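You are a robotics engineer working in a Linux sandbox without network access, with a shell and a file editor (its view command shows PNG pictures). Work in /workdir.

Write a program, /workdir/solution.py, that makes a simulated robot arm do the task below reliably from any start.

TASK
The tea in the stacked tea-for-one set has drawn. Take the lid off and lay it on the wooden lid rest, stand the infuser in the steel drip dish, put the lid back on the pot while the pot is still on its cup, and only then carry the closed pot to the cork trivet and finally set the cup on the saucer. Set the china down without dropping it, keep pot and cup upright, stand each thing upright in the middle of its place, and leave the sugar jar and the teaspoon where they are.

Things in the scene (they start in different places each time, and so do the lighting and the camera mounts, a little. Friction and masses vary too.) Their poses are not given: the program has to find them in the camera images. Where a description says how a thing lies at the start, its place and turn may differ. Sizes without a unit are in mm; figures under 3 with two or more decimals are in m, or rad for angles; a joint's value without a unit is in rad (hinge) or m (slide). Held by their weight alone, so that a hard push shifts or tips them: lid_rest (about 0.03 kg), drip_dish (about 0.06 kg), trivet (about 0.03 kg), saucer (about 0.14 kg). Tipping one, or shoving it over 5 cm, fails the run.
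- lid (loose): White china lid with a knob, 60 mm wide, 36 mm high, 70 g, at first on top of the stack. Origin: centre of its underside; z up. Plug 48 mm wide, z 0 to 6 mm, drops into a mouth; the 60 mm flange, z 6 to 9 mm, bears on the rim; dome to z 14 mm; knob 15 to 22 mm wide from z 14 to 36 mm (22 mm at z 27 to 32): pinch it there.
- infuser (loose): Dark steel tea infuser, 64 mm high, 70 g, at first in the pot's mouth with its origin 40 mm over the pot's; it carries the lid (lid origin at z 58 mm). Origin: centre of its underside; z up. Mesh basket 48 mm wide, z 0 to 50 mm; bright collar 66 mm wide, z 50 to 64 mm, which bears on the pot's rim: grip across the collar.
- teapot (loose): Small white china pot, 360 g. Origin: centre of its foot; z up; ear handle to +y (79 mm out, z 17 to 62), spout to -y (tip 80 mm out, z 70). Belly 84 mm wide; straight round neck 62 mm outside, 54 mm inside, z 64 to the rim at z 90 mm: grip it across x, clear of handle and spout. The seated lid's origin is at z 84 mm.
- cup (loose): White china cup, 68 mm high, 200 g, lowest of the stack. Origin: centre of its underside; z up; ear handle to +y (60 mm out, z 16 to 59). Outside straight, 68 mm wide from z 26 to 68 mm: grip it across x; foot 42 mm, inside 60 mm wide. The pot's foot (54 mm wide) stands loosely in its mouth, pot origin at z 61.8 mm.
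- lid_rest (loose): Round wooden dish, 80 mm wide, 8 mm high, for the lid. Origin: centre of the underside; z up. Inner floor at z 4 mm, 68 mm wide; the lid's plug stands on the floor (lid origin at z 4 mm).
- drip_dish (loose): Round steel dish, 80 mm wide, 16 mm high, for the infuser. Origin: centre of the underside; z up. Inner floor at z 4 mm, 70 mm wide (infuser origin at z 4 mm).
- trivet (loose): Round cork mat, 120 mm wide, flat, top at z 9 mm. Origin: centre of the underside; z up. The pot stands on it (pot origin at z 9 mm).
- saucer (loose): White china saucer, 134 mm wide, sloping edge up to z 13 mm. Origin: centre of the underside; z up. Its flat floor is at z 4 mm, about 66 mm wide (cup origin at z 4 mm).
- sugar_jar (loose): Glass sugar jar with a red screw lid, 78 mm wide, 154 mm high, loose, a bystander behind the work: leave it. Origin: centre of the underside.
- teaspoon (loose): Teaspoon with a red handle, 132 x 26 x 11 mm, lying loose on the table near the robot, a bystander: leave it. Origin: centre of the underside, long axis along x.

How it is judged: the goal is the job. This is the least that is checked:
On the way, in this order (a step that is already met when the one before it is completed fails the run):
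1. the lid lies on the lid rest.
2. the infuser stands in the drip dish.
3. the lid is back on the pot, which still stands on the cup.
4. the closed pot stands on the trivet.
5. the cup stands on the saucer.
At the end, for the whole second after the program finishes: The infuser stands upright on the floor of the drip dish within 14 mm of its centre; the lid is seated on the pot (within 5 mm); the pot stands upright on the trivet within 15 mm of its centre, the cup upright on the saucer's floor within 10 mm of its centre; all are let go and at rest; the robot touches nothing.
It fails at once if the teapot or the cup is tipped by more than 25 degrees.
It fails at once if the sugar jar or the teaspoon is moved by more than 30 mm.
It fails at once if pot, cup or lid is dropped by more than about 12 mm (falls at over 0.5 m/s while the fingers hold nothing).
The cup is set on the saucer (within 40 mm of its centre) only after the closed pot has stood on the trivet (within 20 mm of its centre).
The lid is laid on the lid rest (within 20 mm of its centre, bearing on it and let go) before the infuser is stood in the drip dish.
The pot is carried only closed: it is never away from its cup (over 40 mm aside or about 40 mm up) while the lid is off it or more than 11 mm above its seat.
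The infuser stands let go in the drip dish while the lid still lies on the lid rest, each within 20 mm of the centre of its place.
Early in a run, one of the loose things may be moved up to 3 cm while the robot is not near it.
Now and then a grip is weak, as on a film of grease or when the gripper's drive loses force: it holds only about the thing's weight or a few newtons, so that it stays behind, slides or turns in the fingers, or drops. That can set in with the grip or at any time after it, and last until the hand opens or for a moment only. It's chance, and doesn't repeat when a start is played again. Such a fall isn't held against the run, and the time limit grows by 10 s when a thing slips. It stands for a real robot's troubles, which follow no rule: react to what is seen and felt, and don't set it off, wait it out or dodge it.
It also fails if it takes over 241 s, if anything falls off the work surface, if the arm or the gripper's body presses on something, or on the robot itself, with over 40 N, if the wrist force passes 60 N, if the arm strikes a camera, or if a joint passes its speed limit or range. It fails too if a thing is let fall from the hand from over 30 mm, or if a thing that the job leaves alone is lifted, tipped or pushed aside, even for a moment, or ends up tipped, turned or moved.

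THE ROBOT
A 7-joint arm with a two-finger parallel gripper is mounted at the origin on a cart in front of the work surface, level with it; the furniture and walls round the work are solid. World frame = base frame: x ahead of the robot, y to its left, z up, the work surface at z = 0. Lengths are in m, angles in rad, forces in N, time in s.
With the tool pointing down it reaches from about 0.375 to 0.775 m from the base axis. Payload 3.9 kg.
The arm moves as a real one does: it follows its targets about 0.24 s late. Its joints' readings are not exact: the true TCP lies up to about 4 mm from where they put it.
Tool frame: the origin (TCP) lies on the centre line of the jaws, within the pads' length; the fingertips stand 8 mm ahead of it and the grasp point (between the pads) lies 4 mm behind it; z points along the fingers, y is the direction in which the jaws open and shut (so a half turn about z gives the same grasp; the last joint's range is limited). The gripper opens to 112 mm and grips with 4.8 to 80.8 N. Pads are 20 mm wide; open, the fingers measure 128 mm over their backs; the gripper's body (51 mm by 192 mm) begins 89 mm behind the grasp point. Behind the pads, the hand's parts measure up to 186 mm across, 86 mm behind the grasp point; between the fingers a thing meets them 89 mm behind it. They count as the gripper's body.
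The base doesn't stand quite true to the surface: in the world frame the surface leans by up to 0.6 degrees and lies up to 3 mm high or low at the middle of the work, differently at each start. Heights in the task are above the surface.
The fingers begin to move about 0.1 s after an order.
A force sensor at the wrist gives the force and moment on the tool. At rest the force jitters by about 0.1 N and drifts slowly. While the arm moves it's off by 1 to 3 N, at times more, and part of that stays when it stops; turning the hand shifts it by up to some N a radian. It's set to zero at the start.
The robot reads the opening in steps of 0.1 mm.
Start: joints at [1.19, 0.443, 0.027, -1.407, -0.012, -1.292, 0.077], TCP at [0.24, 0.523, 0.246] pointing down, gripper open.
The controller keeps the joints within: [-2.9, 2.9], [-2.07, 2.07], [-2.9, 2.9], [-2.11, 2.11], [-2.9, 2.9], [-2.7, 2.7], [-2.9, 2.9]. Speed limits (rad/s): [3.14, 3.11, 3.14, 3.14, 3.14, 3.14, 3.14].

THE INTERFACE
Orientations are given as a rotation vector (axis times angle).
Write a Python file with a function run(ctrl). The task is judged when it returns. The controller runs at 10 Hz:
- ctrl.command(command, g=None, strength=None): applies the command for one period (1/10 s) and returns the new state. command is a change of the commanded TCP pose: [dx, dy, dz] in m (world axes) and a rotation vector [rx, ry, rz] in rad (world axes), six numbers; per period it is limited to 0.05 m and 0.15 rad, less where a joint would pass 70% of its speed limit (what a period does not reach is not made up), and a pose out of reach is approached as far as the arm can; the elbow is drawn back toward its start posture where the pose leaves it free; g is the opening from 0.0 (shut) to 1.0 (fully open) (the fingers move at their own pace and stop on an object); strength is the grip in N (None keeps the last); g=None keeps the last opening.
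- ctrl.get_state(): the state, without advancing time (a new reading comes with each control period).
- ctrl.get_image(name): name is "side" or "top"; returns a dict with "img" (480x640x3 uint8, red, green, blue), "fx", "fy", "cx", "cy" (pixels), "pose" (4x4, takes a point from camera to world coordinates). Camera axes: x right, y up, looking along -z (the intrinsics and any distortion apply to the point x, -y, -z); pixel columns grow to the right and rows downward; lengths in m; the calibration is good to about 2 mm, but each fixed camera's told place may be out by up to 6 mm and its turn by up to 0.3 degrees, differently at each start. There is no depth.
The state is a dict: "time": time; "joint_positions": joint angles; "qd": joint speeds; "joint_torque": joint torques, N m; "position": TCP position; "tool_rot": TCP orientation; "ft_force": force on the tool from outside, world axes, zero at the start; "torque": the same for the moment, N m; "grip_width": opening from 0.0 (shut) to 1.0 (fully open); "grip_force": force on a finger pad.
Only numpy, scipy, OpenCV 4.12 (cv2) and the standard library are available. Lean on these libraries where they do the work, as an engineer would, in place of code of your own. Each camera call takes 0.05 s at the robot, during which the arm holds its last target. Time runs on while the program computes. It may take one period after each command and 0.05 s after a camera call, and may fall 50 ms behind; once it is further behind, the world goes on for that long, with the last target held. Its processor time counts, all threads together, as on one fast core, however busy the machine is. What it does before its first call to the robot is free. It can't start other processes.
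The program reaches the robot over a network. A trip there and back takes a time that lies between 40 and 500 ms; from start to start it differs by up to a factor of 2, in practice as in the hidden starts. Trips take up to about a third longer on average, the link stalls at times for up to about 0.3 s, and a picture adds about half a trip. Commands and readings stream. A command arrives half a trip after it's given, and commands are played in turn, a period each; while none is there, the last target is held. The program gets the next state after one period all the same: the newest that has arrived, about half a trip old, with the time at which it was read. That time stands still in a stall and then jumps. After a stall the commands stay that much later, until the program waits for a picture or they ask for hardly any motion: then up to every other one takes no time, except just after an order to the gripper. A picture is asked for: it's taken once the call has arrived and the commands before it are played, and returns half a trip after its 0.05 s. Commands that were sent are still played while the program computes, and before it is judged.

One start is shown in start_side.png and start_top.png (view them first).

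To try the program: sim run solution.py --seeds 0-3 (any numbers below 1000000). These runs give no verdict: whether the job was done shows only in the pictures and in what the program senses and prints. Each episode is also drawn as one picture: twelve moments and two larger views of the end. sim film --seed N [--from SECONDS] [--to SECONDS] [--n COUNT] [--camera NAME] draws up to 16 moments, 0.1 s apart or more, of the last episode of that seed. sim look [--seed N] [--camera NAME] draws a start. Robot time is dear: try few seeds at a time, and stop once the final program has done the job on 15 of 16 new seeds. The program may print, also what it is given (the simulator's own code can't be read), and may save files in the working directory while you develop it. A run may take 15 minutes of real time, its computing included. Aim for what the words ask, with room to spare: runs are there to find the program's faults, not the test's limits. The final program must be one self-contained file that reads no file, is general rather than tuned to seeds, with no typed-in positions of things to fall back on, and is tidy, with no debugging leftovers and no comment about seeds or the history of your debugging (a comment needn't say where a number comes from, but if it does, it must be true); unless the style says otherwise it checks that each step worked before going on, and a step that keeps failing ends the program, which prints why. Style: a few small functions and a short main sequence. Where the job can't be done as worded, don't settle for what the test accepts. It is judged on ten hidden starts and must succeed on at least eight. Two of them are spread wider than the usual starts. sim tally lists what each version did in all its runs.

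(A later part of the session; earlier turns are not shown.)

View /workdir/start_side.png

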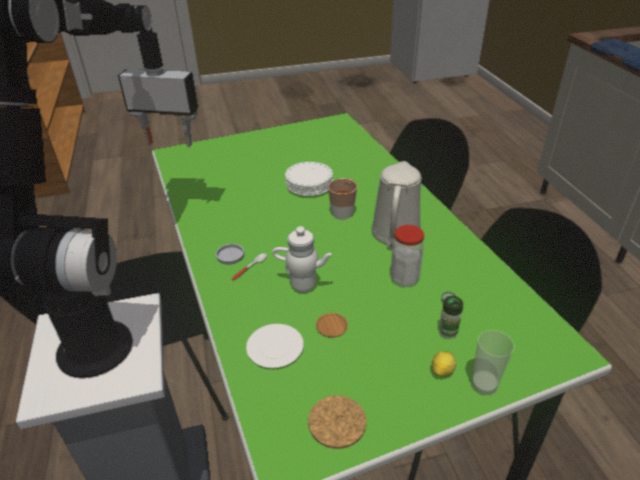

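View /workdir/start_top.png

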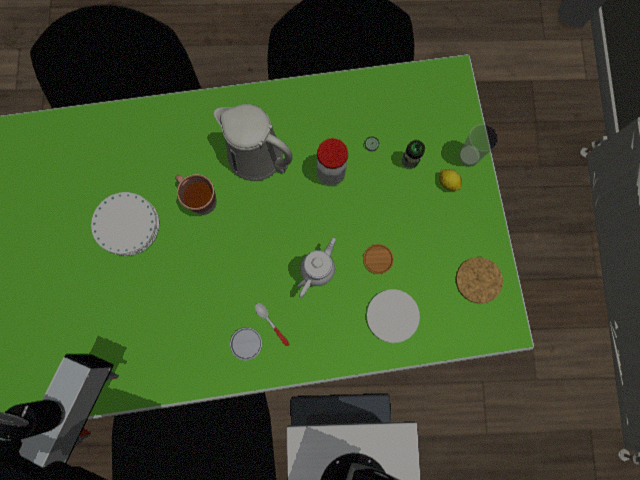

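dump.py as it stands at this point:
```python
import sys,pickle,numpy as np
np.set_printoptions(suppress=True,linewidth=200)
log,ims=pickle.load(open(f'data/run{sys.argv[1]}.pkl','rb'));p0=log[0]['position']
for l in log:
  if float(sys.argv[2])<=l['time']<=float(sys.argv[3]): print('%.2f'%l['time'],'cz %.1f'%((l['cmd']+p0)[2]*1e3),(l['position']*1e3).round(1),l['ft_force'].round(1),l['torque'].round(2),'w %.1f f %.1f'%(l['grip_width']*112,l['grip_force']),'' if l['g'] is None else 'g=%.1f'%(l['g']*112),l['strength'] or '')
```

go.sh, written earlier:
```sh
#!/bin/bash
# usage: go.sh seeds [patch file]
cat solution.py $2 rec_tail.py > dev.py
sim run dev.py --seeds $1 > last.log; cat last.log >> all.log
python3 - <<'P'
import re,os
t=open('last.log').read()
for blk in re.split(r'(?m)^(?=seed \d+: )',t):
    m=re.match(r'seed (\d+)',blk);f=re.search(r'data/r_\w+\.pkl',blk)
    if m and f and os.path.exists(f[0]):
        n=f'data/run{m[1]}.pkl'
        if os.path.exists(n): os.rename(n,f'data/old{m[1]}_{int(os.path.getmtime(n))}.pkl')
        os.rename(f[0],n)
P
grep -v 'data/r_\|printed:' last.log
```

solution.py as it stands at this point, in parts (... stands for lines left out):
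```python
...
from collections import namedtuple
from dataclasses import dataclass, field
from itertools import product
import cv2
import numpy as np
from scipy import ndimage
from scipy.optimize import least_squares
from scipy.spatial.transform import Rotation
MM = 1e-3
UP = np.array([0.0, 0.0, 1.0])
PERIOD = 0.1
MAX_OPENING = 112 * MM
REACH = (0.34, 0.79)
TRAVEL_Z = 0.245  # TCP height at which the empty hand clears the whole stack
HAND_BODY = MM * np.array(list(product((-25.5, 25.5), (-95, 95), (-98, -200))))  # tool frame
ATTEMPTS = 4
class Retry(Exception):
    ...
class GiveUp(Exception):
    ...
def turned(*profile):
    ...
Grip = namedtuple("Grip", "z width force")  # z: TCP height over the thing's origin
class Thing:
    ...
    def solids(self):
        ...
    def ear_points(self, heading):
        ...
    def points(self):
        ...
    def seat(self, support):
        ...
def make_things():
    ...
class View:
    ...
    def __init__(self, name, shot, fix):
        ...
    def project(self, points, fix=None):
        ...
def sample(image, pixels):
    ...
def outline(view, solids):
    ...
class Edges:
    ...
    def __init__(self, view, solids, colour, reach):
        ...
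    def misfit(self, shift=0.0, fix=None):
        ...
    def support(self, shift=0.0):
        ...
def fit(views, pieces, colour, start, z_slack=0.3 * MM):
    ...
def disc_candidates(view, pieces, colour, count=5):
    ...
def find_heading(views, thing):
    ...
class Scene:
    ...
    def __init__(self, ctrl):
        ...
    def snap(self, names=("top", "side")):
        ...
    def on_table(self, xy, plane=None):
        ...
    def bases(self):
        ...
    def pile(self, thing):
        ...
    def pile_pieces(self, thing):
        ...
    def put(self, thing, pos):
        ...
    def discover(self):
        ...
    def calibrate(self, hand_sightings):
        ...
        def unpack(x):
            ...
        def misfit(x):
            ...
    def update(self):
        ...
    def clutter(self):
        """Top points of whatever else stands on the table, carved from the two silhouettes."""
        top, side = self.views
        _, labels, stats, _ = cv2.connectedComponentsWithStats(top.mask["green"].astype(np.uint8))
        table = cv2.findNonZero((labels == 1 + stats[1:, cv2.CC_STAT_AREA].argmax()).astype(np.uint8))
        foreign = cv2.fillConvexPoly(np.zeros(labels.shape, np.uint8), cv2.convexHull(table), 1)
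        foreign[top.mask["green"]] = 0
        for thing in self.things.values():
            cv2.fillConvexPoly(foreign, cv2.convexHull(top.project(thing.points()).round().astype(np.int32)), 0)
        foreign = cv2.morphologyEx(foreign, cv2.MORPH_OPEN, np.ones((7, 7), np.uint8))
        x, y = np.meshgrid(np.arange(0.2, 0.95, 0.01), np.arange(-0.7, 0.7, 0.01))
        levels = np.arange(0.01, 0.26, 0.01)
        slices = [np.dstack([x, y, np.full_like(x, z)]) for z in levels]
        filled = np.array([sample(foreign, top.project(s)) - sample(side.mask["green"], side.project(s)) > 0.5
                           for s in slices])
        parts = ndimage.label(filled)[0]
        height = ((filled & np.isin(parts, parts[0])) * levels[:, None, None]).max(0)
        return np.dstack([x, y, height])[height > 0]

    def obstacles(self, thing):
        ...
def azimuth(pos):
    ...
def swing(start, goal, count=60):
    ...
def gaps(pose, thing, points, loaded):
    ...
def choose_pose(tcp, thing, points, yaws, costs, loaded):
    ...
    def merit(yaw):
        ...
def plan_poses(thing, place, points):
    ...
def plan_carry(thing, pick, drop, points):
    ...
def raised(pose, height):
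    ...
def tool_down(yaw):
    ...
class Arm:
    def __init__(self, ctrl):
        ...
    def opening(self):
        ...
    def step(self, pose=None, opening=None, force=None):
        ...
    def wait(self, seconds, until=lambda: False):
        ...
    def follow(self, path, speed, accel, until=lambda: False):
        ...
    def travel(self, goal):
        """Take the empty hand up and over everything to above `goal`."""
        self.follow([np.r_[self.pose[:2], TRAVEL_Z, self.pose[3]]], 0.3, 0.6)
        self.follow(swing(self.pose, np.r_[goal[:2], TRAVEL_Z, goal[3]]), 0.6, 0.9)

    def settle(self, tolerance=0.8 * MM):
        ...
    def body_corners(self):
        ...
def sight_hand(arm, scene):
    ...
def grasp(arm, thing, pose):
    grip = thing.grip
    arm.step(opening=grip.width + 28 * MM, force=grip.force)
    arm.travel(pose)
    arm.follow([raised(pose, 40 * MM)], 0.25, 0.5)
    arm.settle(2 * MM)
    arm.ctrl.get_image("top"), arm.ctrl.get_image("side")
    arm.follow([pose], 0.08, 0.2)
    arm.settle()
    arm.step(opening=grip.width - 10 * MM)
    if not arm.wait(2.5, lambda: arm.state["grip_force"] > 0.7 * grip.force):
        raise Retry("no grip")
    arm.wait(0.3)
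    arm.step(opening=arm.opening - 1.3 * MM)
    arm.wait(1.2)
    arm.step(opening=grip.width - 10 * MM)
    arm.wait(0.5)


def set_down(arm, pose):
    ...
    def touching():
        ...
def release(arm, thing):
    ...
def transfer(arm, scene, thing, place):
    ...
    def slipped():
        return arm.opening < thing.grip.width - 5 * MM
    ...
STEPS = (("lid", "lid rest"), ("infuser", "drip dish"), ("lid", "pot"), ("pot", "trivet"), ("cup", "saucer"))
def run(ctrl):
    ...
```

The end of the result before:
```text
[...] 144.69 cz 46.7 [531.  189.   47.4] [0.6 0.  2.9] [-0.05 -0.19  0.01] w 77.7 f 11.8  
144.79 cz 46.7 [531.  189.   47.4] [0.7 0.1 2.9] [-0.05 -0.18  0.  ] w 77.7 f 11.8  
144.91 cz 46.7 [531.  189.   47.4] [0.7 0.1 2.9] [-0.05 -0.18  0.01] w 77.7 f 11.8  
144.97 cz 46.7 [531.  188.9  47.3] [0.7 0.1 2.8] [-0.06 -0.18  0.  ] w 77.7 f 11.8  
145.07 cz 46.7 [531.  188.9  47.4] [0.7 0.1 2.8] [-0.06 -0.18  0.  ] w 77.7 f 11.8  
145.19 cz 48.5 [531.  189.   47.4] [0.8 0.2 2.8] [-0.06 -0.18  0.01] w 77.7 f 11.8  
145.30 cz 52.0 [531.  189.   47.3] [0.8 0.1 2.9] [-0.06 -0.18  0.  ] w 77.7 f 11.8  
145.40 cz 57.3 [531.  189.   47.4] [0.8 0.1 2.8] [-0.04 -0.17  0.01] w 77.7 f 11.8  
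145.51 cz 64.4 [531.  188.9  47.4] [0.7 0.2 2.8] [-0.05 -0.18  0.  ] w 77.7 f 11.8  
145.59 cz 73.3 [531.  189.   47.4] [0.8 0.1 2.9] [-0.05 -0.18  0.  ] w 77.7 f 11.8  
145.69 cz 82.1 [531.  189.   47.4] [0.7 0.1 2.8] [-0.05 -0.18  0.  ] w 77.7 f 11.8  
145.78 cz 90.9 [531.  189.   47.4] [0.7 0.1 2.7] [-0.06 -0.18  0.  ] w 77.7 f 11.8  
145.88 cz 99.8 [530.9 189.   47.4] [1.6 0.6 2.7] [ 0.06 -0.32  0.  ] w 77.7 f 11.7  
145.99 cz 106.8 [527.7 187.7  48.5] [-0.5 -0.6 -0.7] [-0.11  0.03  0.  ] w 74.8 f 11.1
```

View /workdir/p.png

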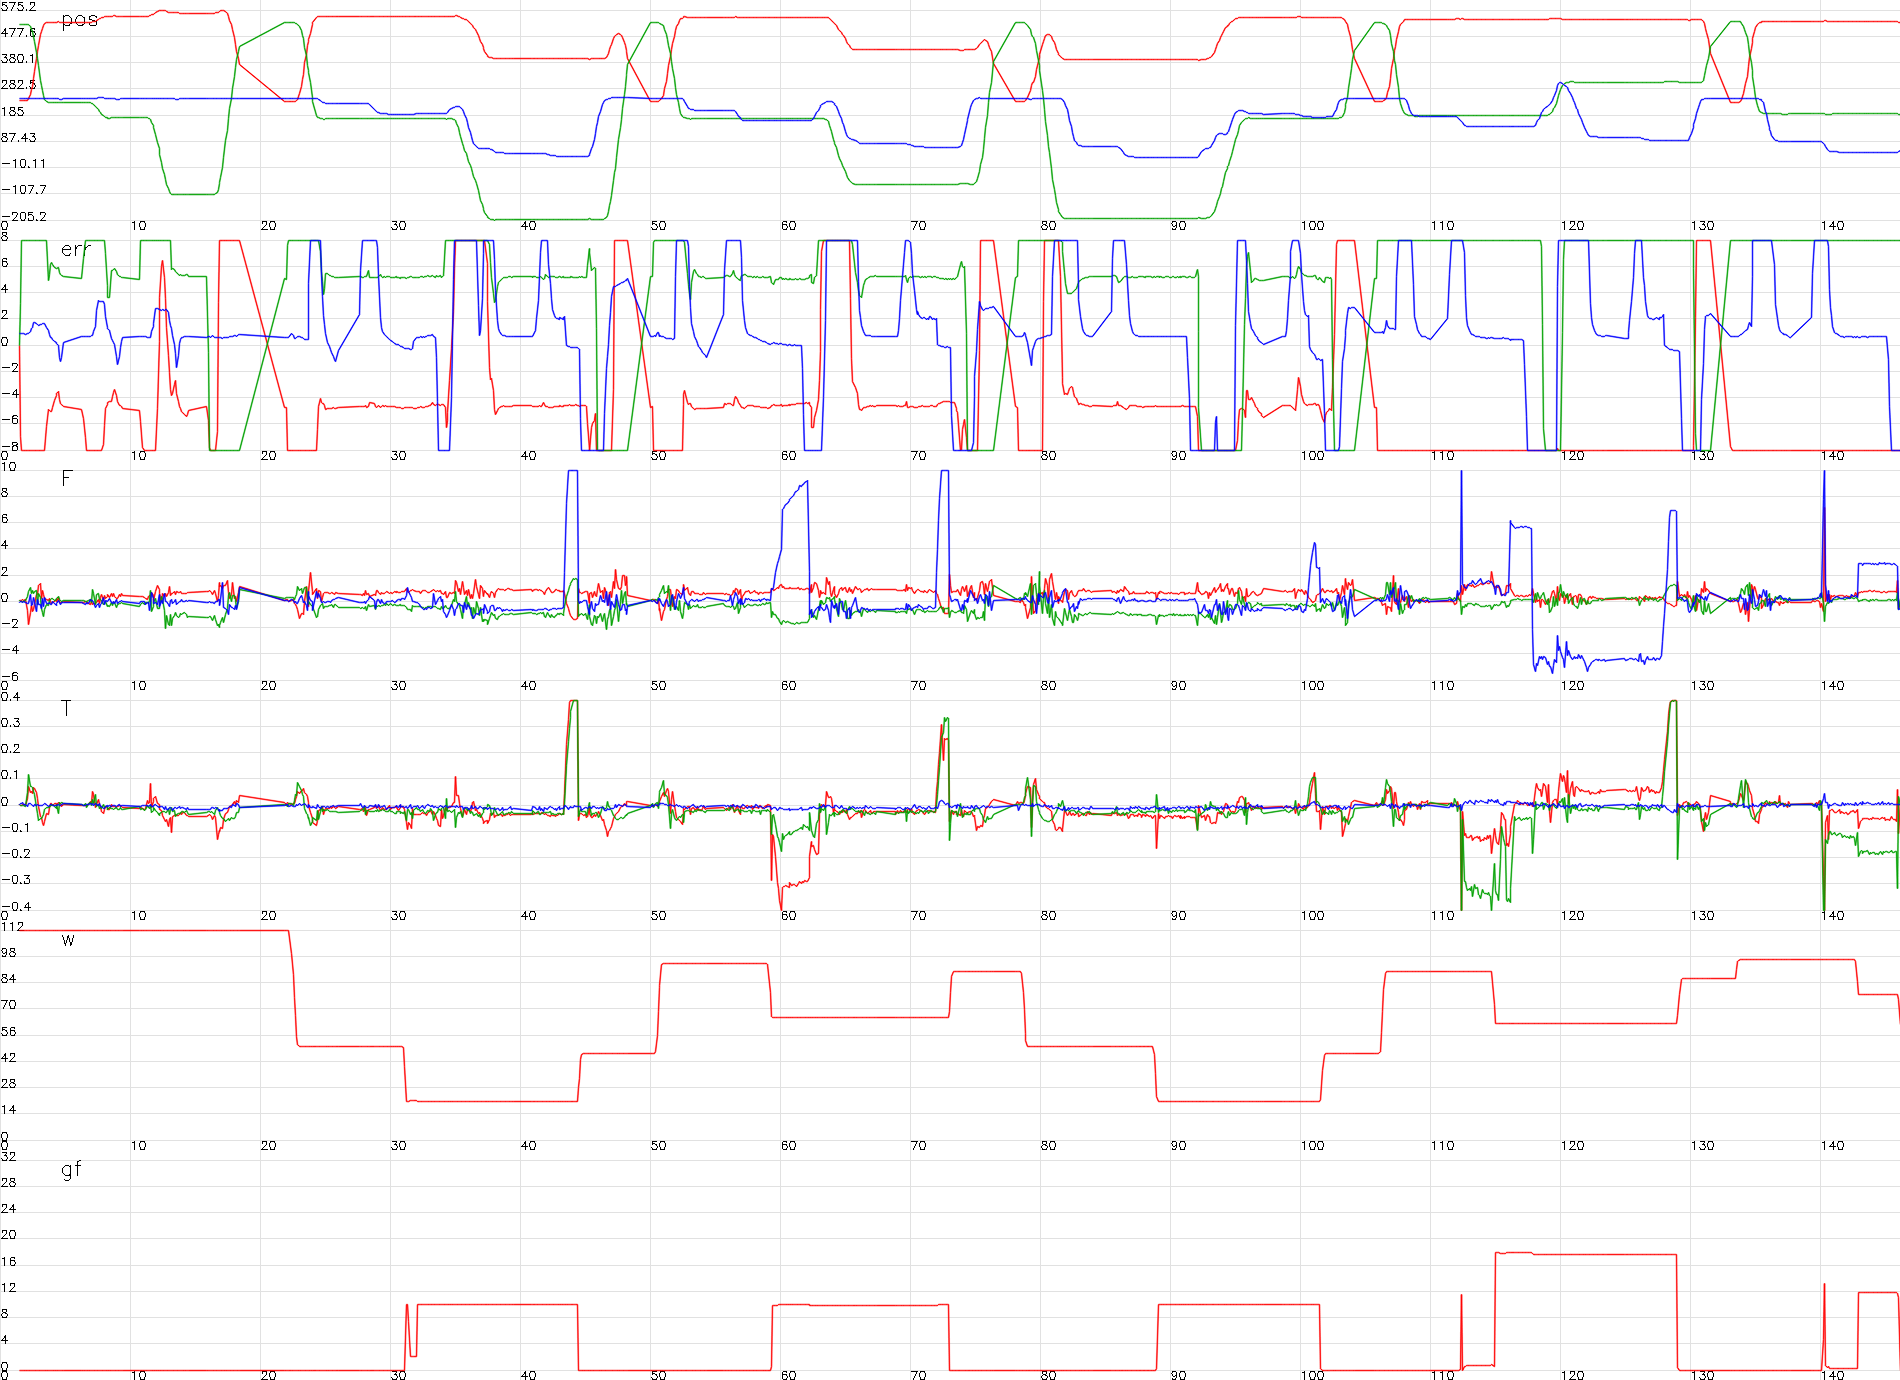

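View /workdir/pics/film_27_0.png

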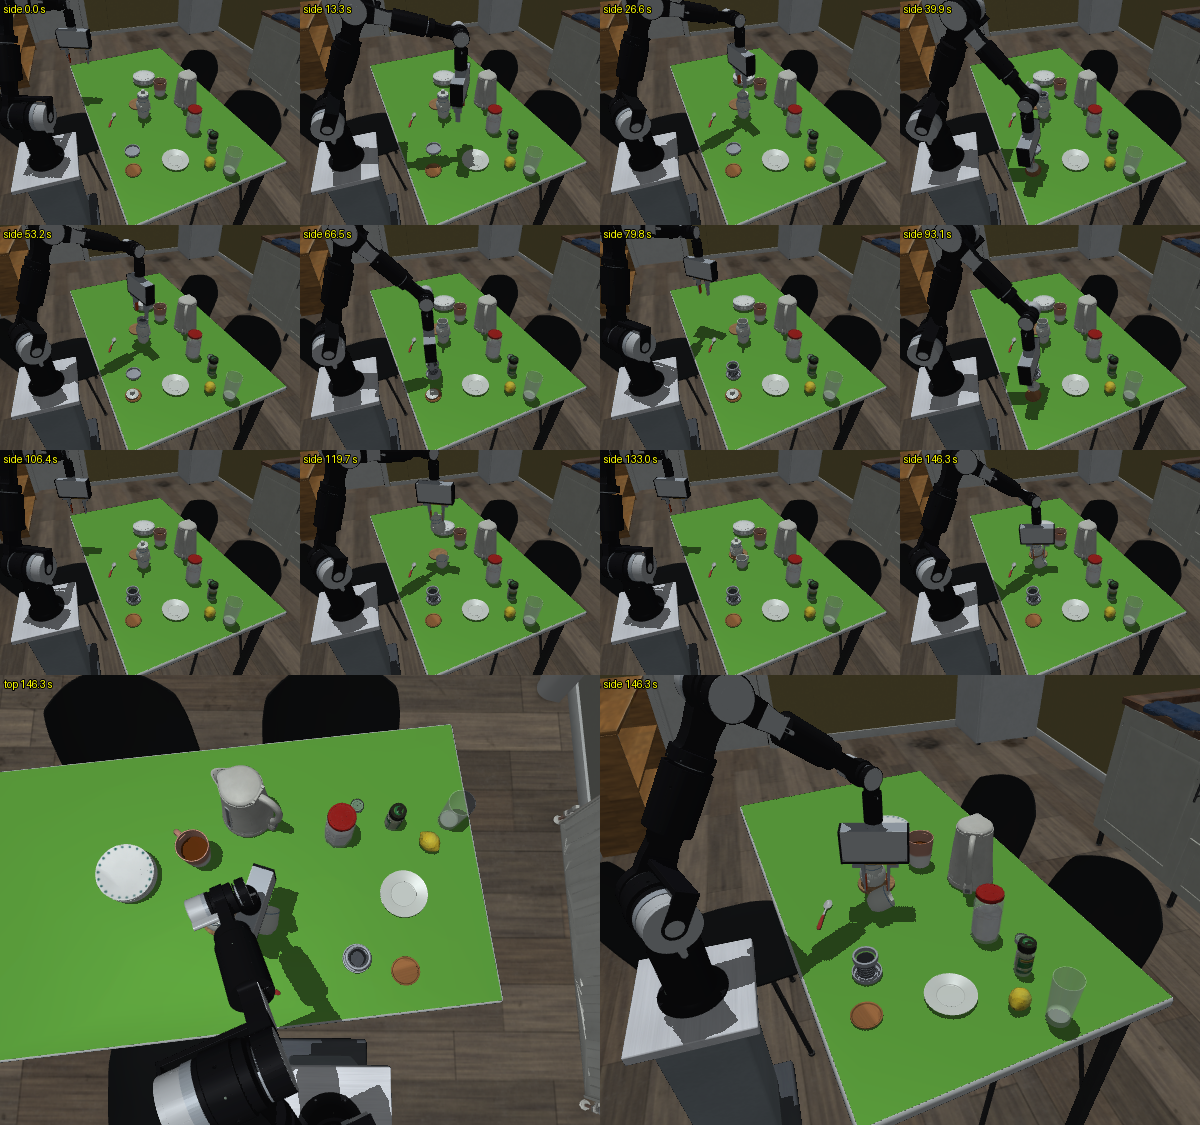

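```bash
cd /workdir; cat > crops.py <<'E'
import sys,pickle,numpy as np,cv2
import solution as S
np.set_printoptions(suppress=True,linewidth=200)
rows=[];maps=[]
for seed in (0,1):
  log,ims=pickle.load(open(f'data/run{seed}.pkl','rb'))
  class C:
    def get_image(s,n): return s.q.pop(0)[1]
  c=C();sc=S.Scene(c);c.q=ims[8:10];sc.discover()
  sc.calibrate([(S.View(n,d,sc.fix[n]),s['position']+S.Rotation.from_rotvec(s['tool_rot']).apply(S.HAND_BODY)) for n,d,s,_ in ims[2:8]])
  P=sc.clutter();im=ims[8][1]['img'][...,::-1].copy()
  for p,u in zip(P,sc.views[0].project(P*[1,1,0])): cv2.circle(im,tuple(u.astype(int)),1,cv2.applyColorMap(np.uint8([[p[2]*1000]]),cv2.COLORMAP_JET)[0,0].tolist(),-1)
  maps.append(cv2.resize(im,(960,720)))
  T=sc.things
  for k,names in ((14,['cup','lid rest']),(20,['cup','drip dish']),(26,['cup']),(32,['cup','trivet'])):
    if k>=len(ims):break
    for n in names:
      for j in (0,1):
        u=sc.views[j].project(T[n].pos+[0,0,.09 if n=='cup' and k<32 else .03]);M=np.array([[4,0,160-4*u[0]],[0,4,160-4*u[1]]])
        rows.append(cv2.warpAffine(ims[k+j][1]['img'][...,::-1],M,(320,320),flags=cv2.INTER_CUBIC))
rows+=[rows[0]*0]*(-len(rows)%6)
cv2.imwrite('m.png',np.vstack([np.hstack(maps)]+[np.hstack(rows[i:i+6]) for i in range(0,len(rows),6)]))
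E
python3 crops.py; python3 dump.py 0 30 32.5
```

View /workdir/m.png

```text
30.05 cz 188.2 [551.5 170.4 188.5] [ 0.7 -0.2 -0. ] [-0.02 -0.02 -0.01] w 50.0 f 0.0  
30.15 cz 188.2 [551.5 170.5 188.4] [ 0.6 -0.3  0.1] [-0.01 -0.02 -0.01] w 50.0 f 0.0  
30.15 cz 188.2 [551.5 170.5 188.4] [ 0.6 -0.3  0.1] [-0.01 -0.02 -0.01] w 50.0 f 0.0  
30.35 cz 188.2 [551.5 170.4 188.3] [ 0.7 -0.2 -0.1] [-0.01 -0.03 -0.01] w 50.0 f 0.0  
30.45 cz 188.2 [551.4 170.5 188.2] [ 0.7 -0.3  0. ] [-0.01 -0.03 -0.  ] w 50.0 f 0.0  
30.52 cz 188.2 [551.5 170.5 188.2] [ 0.8 -0.4  0. ] [-0.01 -0.03 -0.01] w 50.0 f 0.0 g=12.0 
30.62 cz 188.2 [551.4 170.5 188.2] [ 0.7 -0.3  0.1] [-0.02 -0.03 -0.01] w 50.0 f 0.0  
30.76 cz 188.2 [551.4 170.4 188.1] [ 0.7 -0.3  0.1] [-0.01 -0.03  0.  ] w 50.0 f 0.0  
30.80 cz 188.2 [551.4 170.4 188. ] [ 0.7 -0.3  0. ] [-0.   -0.03 -0.01] w 50.0 f 0.0  
30.87 cz 188.2 [551.4 170.5 188. ] [ 0.7 -0.3  0.2] [-0.01 -0.03 -0.01] w 50.0 f 0.0  
30.98 cz 188.2 [551.4 170.5 188. ] [ 0.7 -0.4  0.2] [-0.01 -0.03 -0.01] w 49.1 f 0.0  
31.08 cz 188.2 [551.4 170.4 187.9] [ 0.7 -0.4  0.1] [-0.02 -0.03 -0.01] w 39.4 f 0.0  
31.25 cz 188.2 [551.5 170.3 187.9] [ 1.  -0.5  0.5] [-0.07 -0.06 -0.01] w 20.5 f 10.0  
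31.35 cz 188.2 [551.5 170.4 187.9] [ 0.7 -0.6  1. ] [-0.09 -0.02 -0.01] w 20.5 f 10.0  
31.44 cz 188.2 [551.4 170.4 187.9] [ 0.7 -0.7  0.8] [-0.06 -0.02 -0.01] w 20.6 f 7.4  
31.54 cz 188.2 [551.4 170.5 187.8] [ 0.8 -0.6  0.4] [-0.08 -0.04  0.  ] w 21.0 f 2.0  
31.60 cz 188.2 [551.4 170.5 187.8] [ 0.8 -0.8  0.3] [-0.09 -0.03 -0.01] w 21.0 f 2.0 g=19.7 
31.70 cz 188.2 [551.5 170.4 187.9] [ 0.9 -0.3 -0. ] [-0.01 -0.05 -0.01] w 21.0 f 2.0  
31.82 cz 188.2 [551.4 170.4 188.4] [ 0.8 -0.4  0. ] [-0.04 -0.02 -0.  ] w 21.0 f 2.0  
31.82 cz 188.2 [551.4 170.4 188.4] [ 0.8 -0.4  0. ] [-0.04 -0.02 -0.  ] w 21.0 f 2.0  
32.02 cz 188.2 [551.4 170.4 188.7] [ 0.7 -0.4 -0.1] [-0.04 -0.01 -0.01] w 21.0 f 2.0  
32.12 cz 188.2 [551.4 170.5 188.8] [ 0.7 -0.4 -0.1] [-0.03 -0.02 -0.  ] w 20.5 f 10.0  
32.23 cz 188.2 [551.4 170.4 188.7] [ 0.7 -0.4 -0.3] [-0.04 -0.02 -0.01] w 20.5 f 10.0  
32.35 cz 188.2 [551.5 170.5 188.8] [ 0.6 -0.4 -0.4] [-0.04 -0.02 -0.01] w 20.5 f 10.0  
32.45 cz 188.2 [551.5 170.5 188.8] [ 0.8 -0.4 -0.6] [-0.03 -0.02 -0.  ] w 20.5 f 10.0
```

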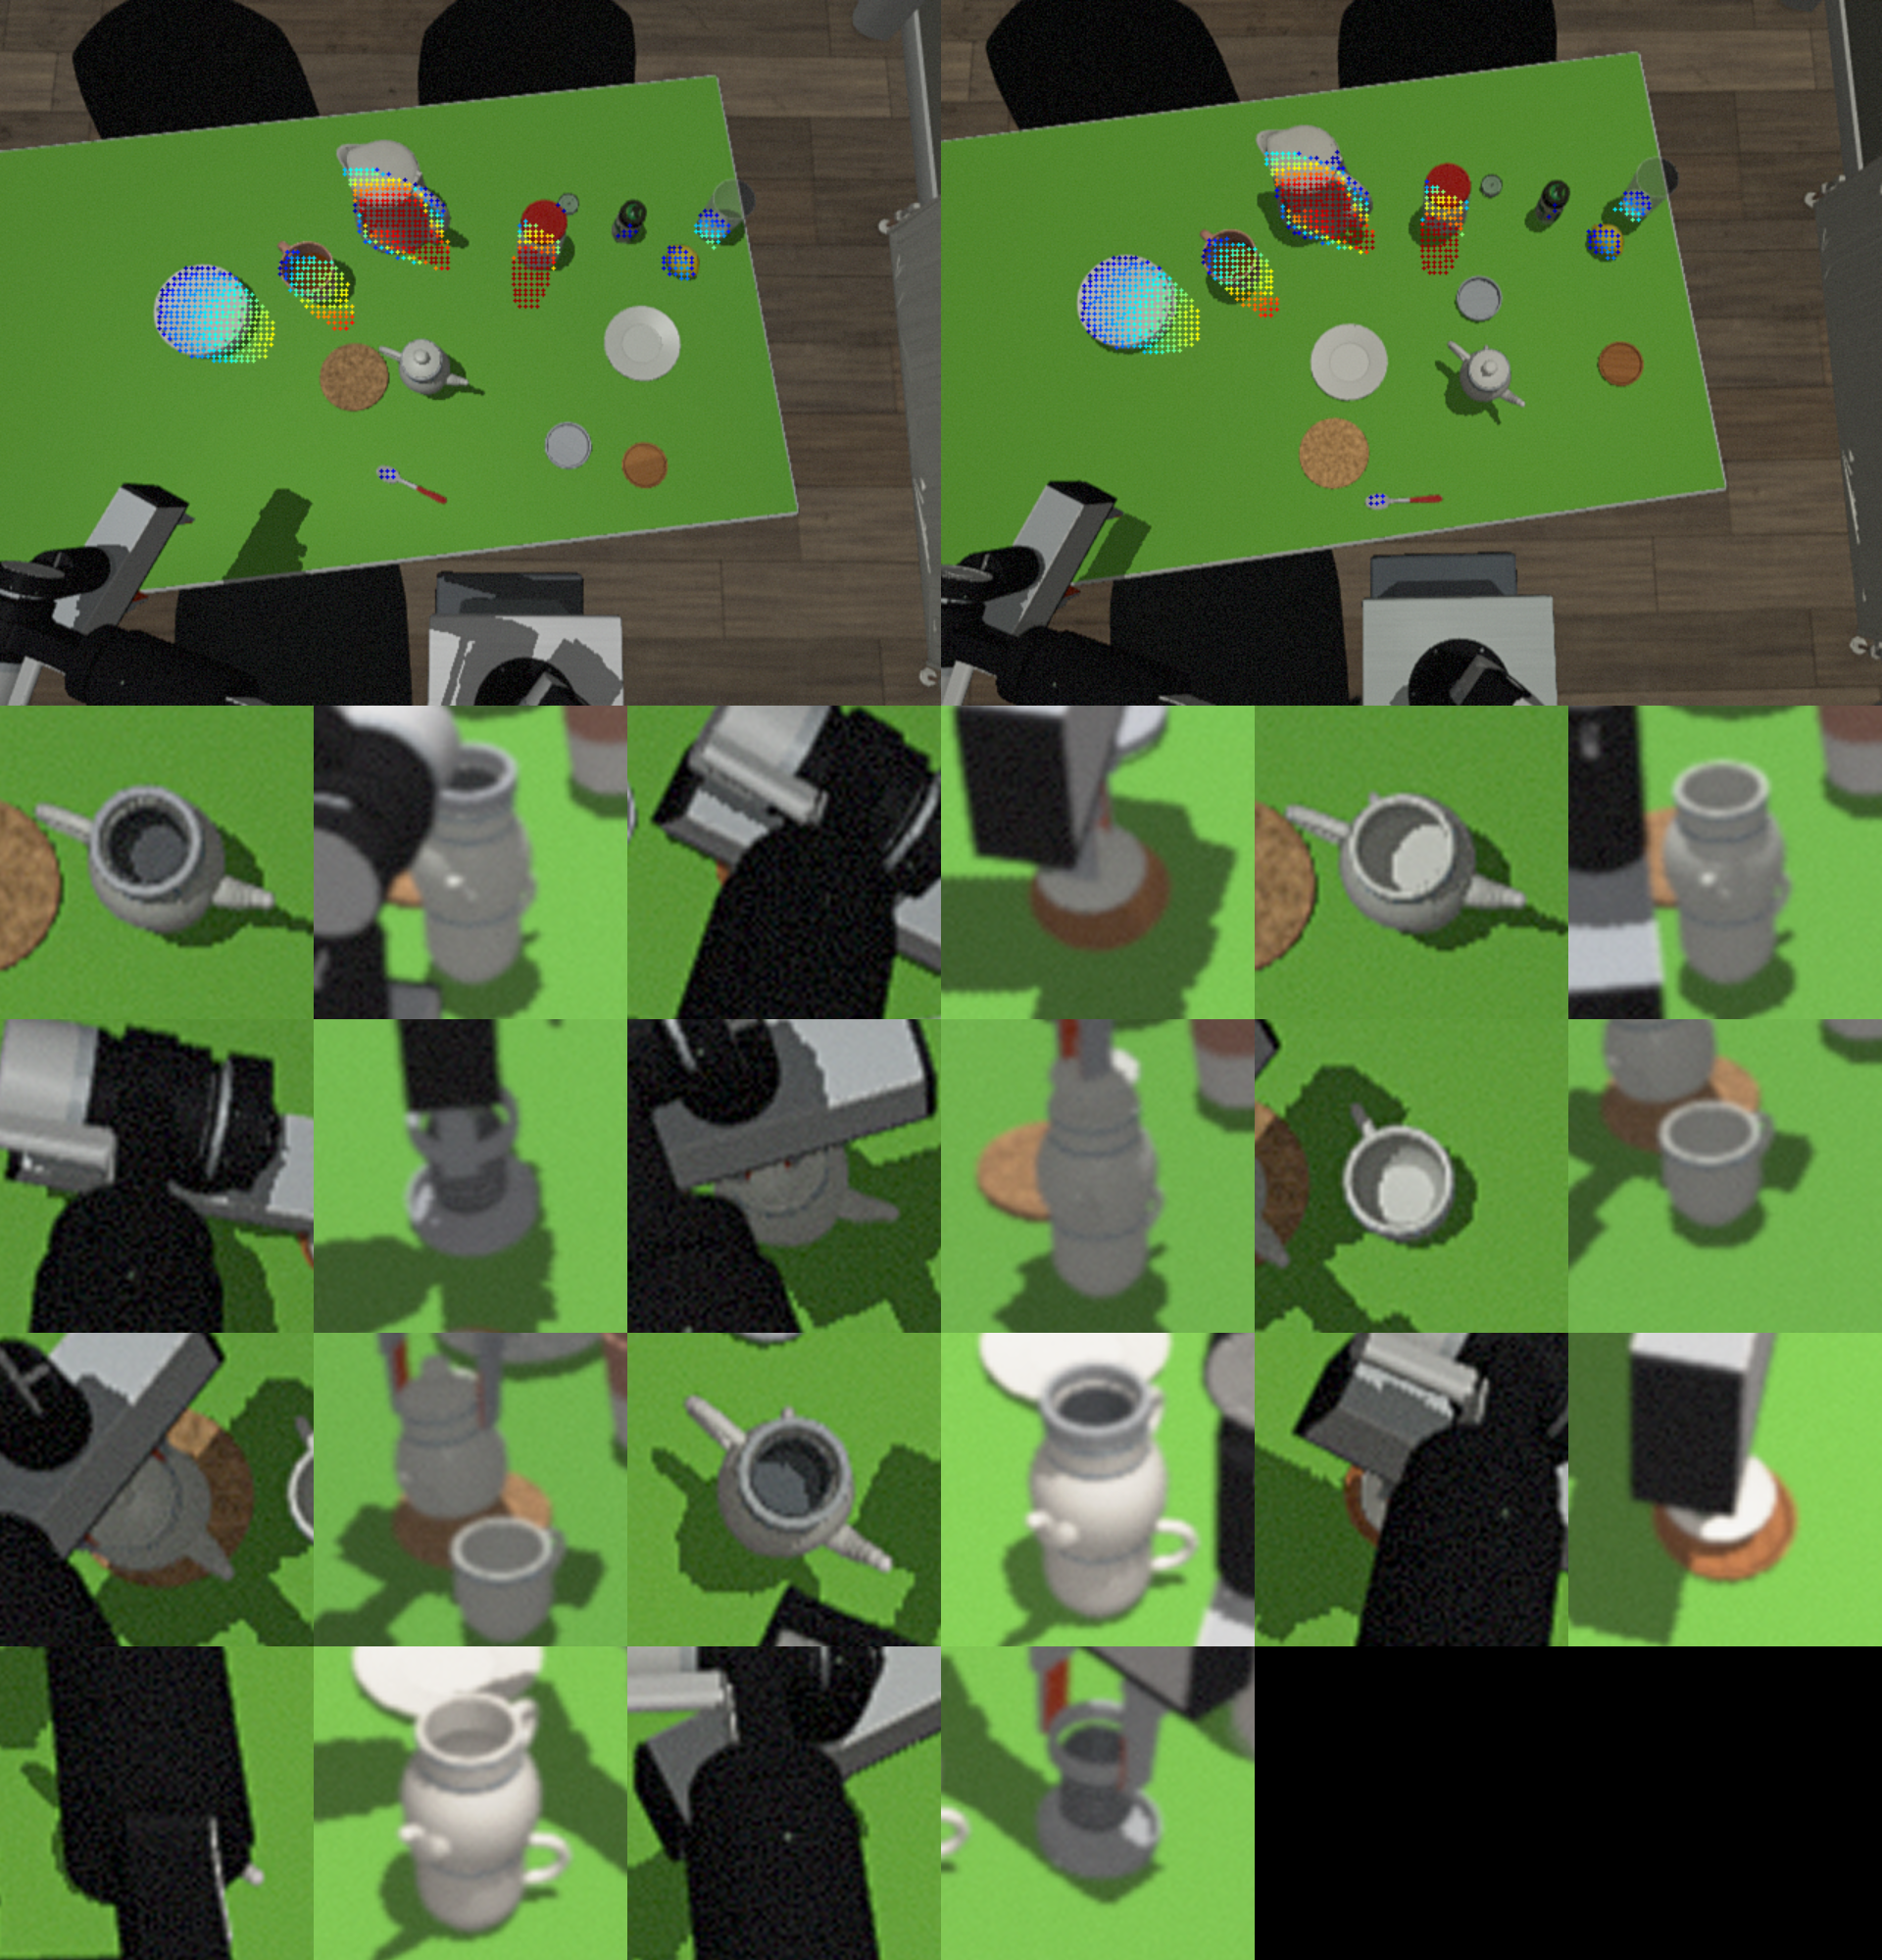

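```bash
cd /workdir; python3 - <<'E'
t=open('solution.py').read()
t=t.replace('''        parts = ndimage.label(filled)[0]
        height = ((filled & np.isin(parts, parts[0])) * levels[:, None, None]).max(0)
''','''        height = 0.01 * np.cumprod(filled, axis=0).sum(0)
''')
t=t.replace("goal[3]]), 0.6, 0.9)","goal[3]]), 0.45, 0.9)")
t=t.replace('''    arm.wait(1.2)
    arm.step(opening=grip.width - 10 * MM)
    arm.wait(0.5)
''','')
t=t.replace("return arm.opening < thing.grip.width - 5 * MM","return arm.state['grip_force'] < 0.05")
open('solution.py','w').write(t)
E
time ./go.sh 2-4
```

```text
seed 2: ran (149.17 s, 2.27 s of it while the program computed)
  peaks (forces smoothed over 0.04 s; joint_speed as a share of its limit): {'wrist_N': 19.59, 'joint_speed': 0.43}
    {'top': array([ 0.00279244,  0.00524513, -0.00494282, -0.00752483,  0.006257  ,
           -0.0045866 ]), 'side': array([-0.00844772, -0.00783837,  0.00321577, -0.0036419 ,  0.00723778,
           -0.01020101])} [-0.00943646  0.00697356 -0.0032357 ]
       lid rest [ 0.  -0.1  0. ] [1. 1.]
       drip dish [-0. -0. -0.] [1.   0.85]
       trivet [ 0.1  0.1 -0.3] [1. 1.]
       saucer [-0.2 -0.3  0.7] [0.99 0.89]
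       cup [-0.   0.1 -0.1] [0.85 0.87]
       pot [-0.2 -0.7  0. ] [0.75 0.71]
       infuser [0.6 0.2 0. ] [0.45 0.58]
       lid [ 0.3  2.5 -0.5] [0.45 0.51]
    17.1 lid [0.3572 0.3929 0.1877 0.8329] [0.5489 0.1558 0.0291 0.2766] [0.214 0.214 0.214 0.211 0.177 0.139 0.102 0.065 0.059 0.059]
       contact [0.2 0.3 1.4]
       lid rest [0.  0.1 0.5] [1.   0.99]
       drip dish [ 0.   0.1 -0. ] [1.   0.83]
       trivet [ 0.   0.  -0.1] [1. 1.]
       saucer [-0.  -0.1  0.1] [1.   0.88]
       cup [-0.1  0.4 -0.2] [0.84 0.87]
       pot [-0.1 -1.1 -0. ] [0.75 0.68]
       infuser [ 0.6  0.2 -0. ] [0.45 0.49]
       lid [-1.7 -2.9 -0.1] [1.   0.87]
    42.7 infuser [0.3569 0.3904 0.1629 0.8302] [ 0.5385 -0.2429  0.0593 -0.4237] [0.233 0.232 0.178 0.108 0.118 0.118 0.093 0.092 0.092 0.092]
       contact [0.3 0.2 1.9]
       lid rest [-0.1 -0.   0.1] [1. 1.]
       drip dish [ 0.1  0.7 -0.1] [0.78 0.66]
       trivet [ 0.   0.  -0.1] [1. 1.]
       saucer [-0.1 -0.   0.1] [0.99 0.88]
       cup [ 0.   0.7 -0.1] [0.83 0.86]
       pot [-0.3 -1.5 -0. ] [0.74 0.64]
       infuser [ 1.5 -4.7 -0.8] [0.47 0.5 ]
       lid [-1.6 -3.  -0.1] [1.   0.85]
    69.0 lid [0.5472 0.1529 0.0296 0.2724] [0.3561 0.3905 0.1738 0.8315] [0.059 0.059 0.059 0.06  0.087 0.125 0.163 0.196 0.2   0.2  ]
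       contact [ 0.1  0.3 -0.9]
       lid rest [-0.  -0.2 -0. ] [1. 1.]
       drip dish [ 0.  -0.  -0.1] [0.8  0.65]
       trivet [ 0. -0. -0.] [1. 1.]
       saucer [-0.  -0.   0.1] [0.99 0.89]
       cup [ 0.3  0.5 -0. ] [0.87 0.85]
       pot [-0.3 -1.6  0. ] [0.77 0.67]
       infuser [ 1.4 -4.7 -0.7] [0.47 0.5 ]
       lid [1.2 0.5 0. ] [0.36 0.56]
    93.7 pot [0.3564 0.3909 0.1388 0.0462] [ 0.6537 -0.0941  0.0799 -0.9284] [0.165 0.165 0.157 0.128 0.108 0.108 0.108 0.108 0.153 0.179]
       contact [0.3 0.2 3. ]
       lid rest [ 0.1 -0.  -0. ] [1. 1.]
       drip dish [-0. -0. -0.] [0.79 0.68]
       trivet [0.4 0.4 0. ] [0.96 0.63]
       saucer [-0.   0.   0.1] [0.98 0.85]
       cup [-0.3  0.3 -0. ] [0.94 0.91]
       pot [ 0.6 -3.1 -0. ] [0.81 0.63]
       infuser [ 1.5 -4.6 -0.8] [0.46 0.5 ]
       lid [ 1.3 -0.1  0. ] [0.32 0.47]
    120.3 cup [0.3564 0.3928 0.047  2.0557] [0.5482 0.0038 0.048  2.1885] [0.078 0.078 0.078 0.078 0.078 0.078 0.078 0.078 0.078 0.105]
       contact [0.2 0.4 1.3]
       lid rest [-0.  0. -0.] [1.  0.9]
       drip dish [ 0.1  0.1 -0. ] [0.79 0.65]
       trivet [ 0. -0.  0.] [0.96 0.64]
       saucer [-0.   0.2 -0. ] [0.99 0.7 ]
       cup [-2.4 -2.3  0. ] [0.   0.38]
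       pot [ 0.6 -3.2 -0. ] [0.83 0.64]
       infuser [ 1.4 -4.7 -0.8] [0.46 0.5 ]
       lid [1.3 0.  0.1] [0.32 0.47]
seed 3: stopped at 150.98 s: the program stopped with an error, or used up its computing time (150.98 s, 2.22 s of it while the program computed)
  peaks (forces smoothed over 0.04 s; joint_speed as a share of its limit): {'wrist_N': 16.94, 'joint_speed': 0.31}
    Traceback (most recent call last):
      File "/workdir/dev.py", line 551, in run
        try: _run(r)
             ~~~~^^^
      File "/workdir/dev.py", line 532, in run
        transfer(arm, scene, scene.things[thing], scene.things[place])
        ~~~~~~~~^^^^^^^^^^^^^^^^^^^^^^^^^^^^^^^^^^^^^^^^^^^^^^^^^^^^^^
      File "/workdir/dev.py", line 512, in transfer
        set_down(arm, drop)
        ~~~~~~~~^^^^^^^^^^^
      File "/workdir/dev.py", line 491, in set_down
        raise Retry("no touch")
    program.Retry: no touch
    {'top': array([ 2.42773271e-04,  4.03216469e-03, -5.83663200e-03, -1.24566536e-03,
            1.01757837e-05, -8.27605691e-03]), 'side': array([-0.00663489, -0.01381725, -0.00231016,  0.00862603,  0.00219987,
           -0.00360293])} [ 0.00751356  0.01087054 -0.00462545]
       lid rest [-0.  0. -0.] [1.   0.97]
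       drip dish [ 0.  0. -0.] [1. 1.]
       trivet [ 0. -0.  0.] [1. 1.]
       saucer [-0. -0. -0.] [1.   0.64]
       cup [-0.  -0.   0.1] [0.74 0.81]
       pot [ 0.   0.6 -0.2] [0.5  0.66]
       infuser [ 0.1  0.1 -0.1] [0.35 0.48]
       lid [-0.8 -1.   2.2] [0.26 0.43]
    17.5 lid [ 0.4374 -0.3604  0.1793 -0.6892] [0.4712 0.0412 0.0261 0.0873] [0.203 0.203 0.198 0.15  0.098 0.06  0.059 0.059 0.059 0.059]
       contact [ 0.2  0.3 -1.3]
       lid rest [0.  0.3 0.1] [1.   0.99]
       drip dish [-0.  0. -0.] [1. 1.]
       trivet [-0.  0.  0.] [1. 1.]
       saucer [0. 0. 0.] [1.   0.65]
       cup [-0.1 -0.5 -0.4] [0.75 0.8 ]
       pot [ 0.   0.8 -0.6] [0.53 0.63]
       infuser [-0.1  0.  -0.1] [0.38 0.42]
       lid [ 0.2 -1.6 -0.8] [1.  0.7]
    45.5 infuser [ 0.4378 -0.3597  0.1513 -0.6878] [ 0.5619 -0.1043  0.0582 -0.1836] [0.221 0.221 0.221 0.22  0.192 0.157 0.122 0.094 0.092 0.092]
       contact [ 0.2  0.2 -2.7]
       lid rest [ 0.  -0.   0.1] [1.   0.99]
       drip dish [ 0.2 -0.1  0.1] [0.81 0.73]
       trivet [ 0. -0.  0.] [1. 1.]
       saucer [-0. -0. -0.] [1.   0.64]
       cup [ 0.1 -0.1  0.6] [0.81 0.77]
       pot [-0.1  0.7 -0. ] [0.58 0.59]
       infuser [-1.3 -1.1 -0.2] [0.39 0.52]
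       lid [ 0.2 -1.6 -0.8] [1.  0.7]
    73.2 lid [0.4714 0.0398 0.0254 0.0843] [ 0.4379 -0.3599  0.1636 -0.688 ] [0.059 0.06  0.093 0.109 0.109 0.107 0.096 0.146 0.188 0.19 ]
       contact [0.2 0.2 2.3]
       lid rest [-0.1 -0.3 -0. ] [1.   0.98]
       drip dish [-0.  -0.1  0.1] [0.81 0.73]
       trivet [-0. -0.  0.] [1. 1.]
       saucer [-0.  0. -0.] [1.   0.63]
       cup [-0.   0.1  0. ] [0.84 0.76]
       pot [-0.2  0.9  0.1] [0.67 0.59]
       infuser [-1.3 -1.  -0.3] [0.39 0.52]
       lid [-0.9  0.1  0.1] [0.43 0.46]
    97.4 pot [ 0.4378 -0.3597  0.1287  0.6212] [0.6732 0.0756 0.0821 1.508 ] [0.155 0.155 0.153 0.138 0.15  0.158 0.158 0.164 0.18  0.18 ]
       contact [ 0.1  0.3 -3.1]
       lid rest [ 0.  0. -0.] [1.   0.98]
       drip dish [-0.   0.   0.1] [0.81 0.73]
       trivet [0.  0.1 0.1] [0.92 0.74]
       saucer [ 0. -0. -0.] [1.   0.63]
       cup [ 0.   0.9 -0.2] [0.77 0.88]
       pot [-1.4 -0.1 -0.1] [0.86 0.77]
       infuser [-1.3 -1.1 -0.4] [0.38 0.52]
       lid [ 0.1  0.3 -0. ] [0.34 0.51]
    125.0 cup [ 0.438  -0.3597  0.0366 -0.2512] [0.5374 0.2486 0.0479 0.7823] [0.078 0.078 0.08  0.125 0.128 0.128 0.151 0.177 0.137 0.08 ]
seed 4: stopped at 33.87 s: the program stopped with an error, or used up its computing time (33.87 s, 1.15 s of it while the program computed)
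  peaks (forces smoothed over 0.04 s; joint_speed as a share of its limit): {'wrist_N': 5.55, 'joint_speed': 0.21}
    Traceback (most recent call last):
      File "/workdir/dev.py", line 551, in run
        try: _run(r)
             ~~~~^^^
      File "/workdir/dev.py", line 532, in run
        transfer(arm, scene, scene.things[thing], scene.things[place])
        ~~~~~~~~^^^^^^^^^^^^^^^^^^^^^^^^^^^^^^^^^^^^^^^^^^^^^^^^^^^^^^
      File "/workdir/dev.py", line 512, in transfer
        set_down(arm, drop)
        ~~~~~~~~^^^^^^^^^^^
      File "/workdir/dev.py", line 491, in set_down
        raise Retry("no touch")
    program.Retry: no touch
    {'top': array([ 1.84608400e-03,  1.90872930e-05,  1.88780871e-03, -3.37102826e-03,
           -3.03508386e-03, -2.82349706e-04]), 'side': array([-0.00728315, -0.0040015 , -0.00175722,  0.00216447, -0.00303154,
           -0.00786775])} [-0.0025451   0.00743139  0.00154169]
       lid rest [ 0.  0. -0.] [1.   0.99]
       drip dish [-0. -0.  0.] [1. 1.]
       trivet [-0. -0. -0.] [1. 1.]
       saucer [ 0.  0. -0.] [1.   0.74]
       cup [-0.  -0.1  0. ] [0.84 0.88]
       pot [-0.1 -0.5  0.1] [0.7 0.7]
       infuser [0.1 0.6 0. ] [0.43 0.57]
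       lid [ 0.4  2.4 -0.2] [0.41 0.52]
    14.8 lid [0.4459 0.3656 0.1913 0.6867] [0.5722 0.231  0.0342 0.3838] [0.218 0.218 0.218 0.218 0.218 0.213 0.191 0.168 0.145 0.122]
seed 2 drawn, picture: /workdir/pics/film_30_2.png
seed 3 drawn, picture: /workdir/pics/film_30_3.png
seed 4 drawn, picture: /workdir/pics/film_30_4.png
3 run

real	5m0.380s
user	0m0.083s
sys	0m0.039s
```

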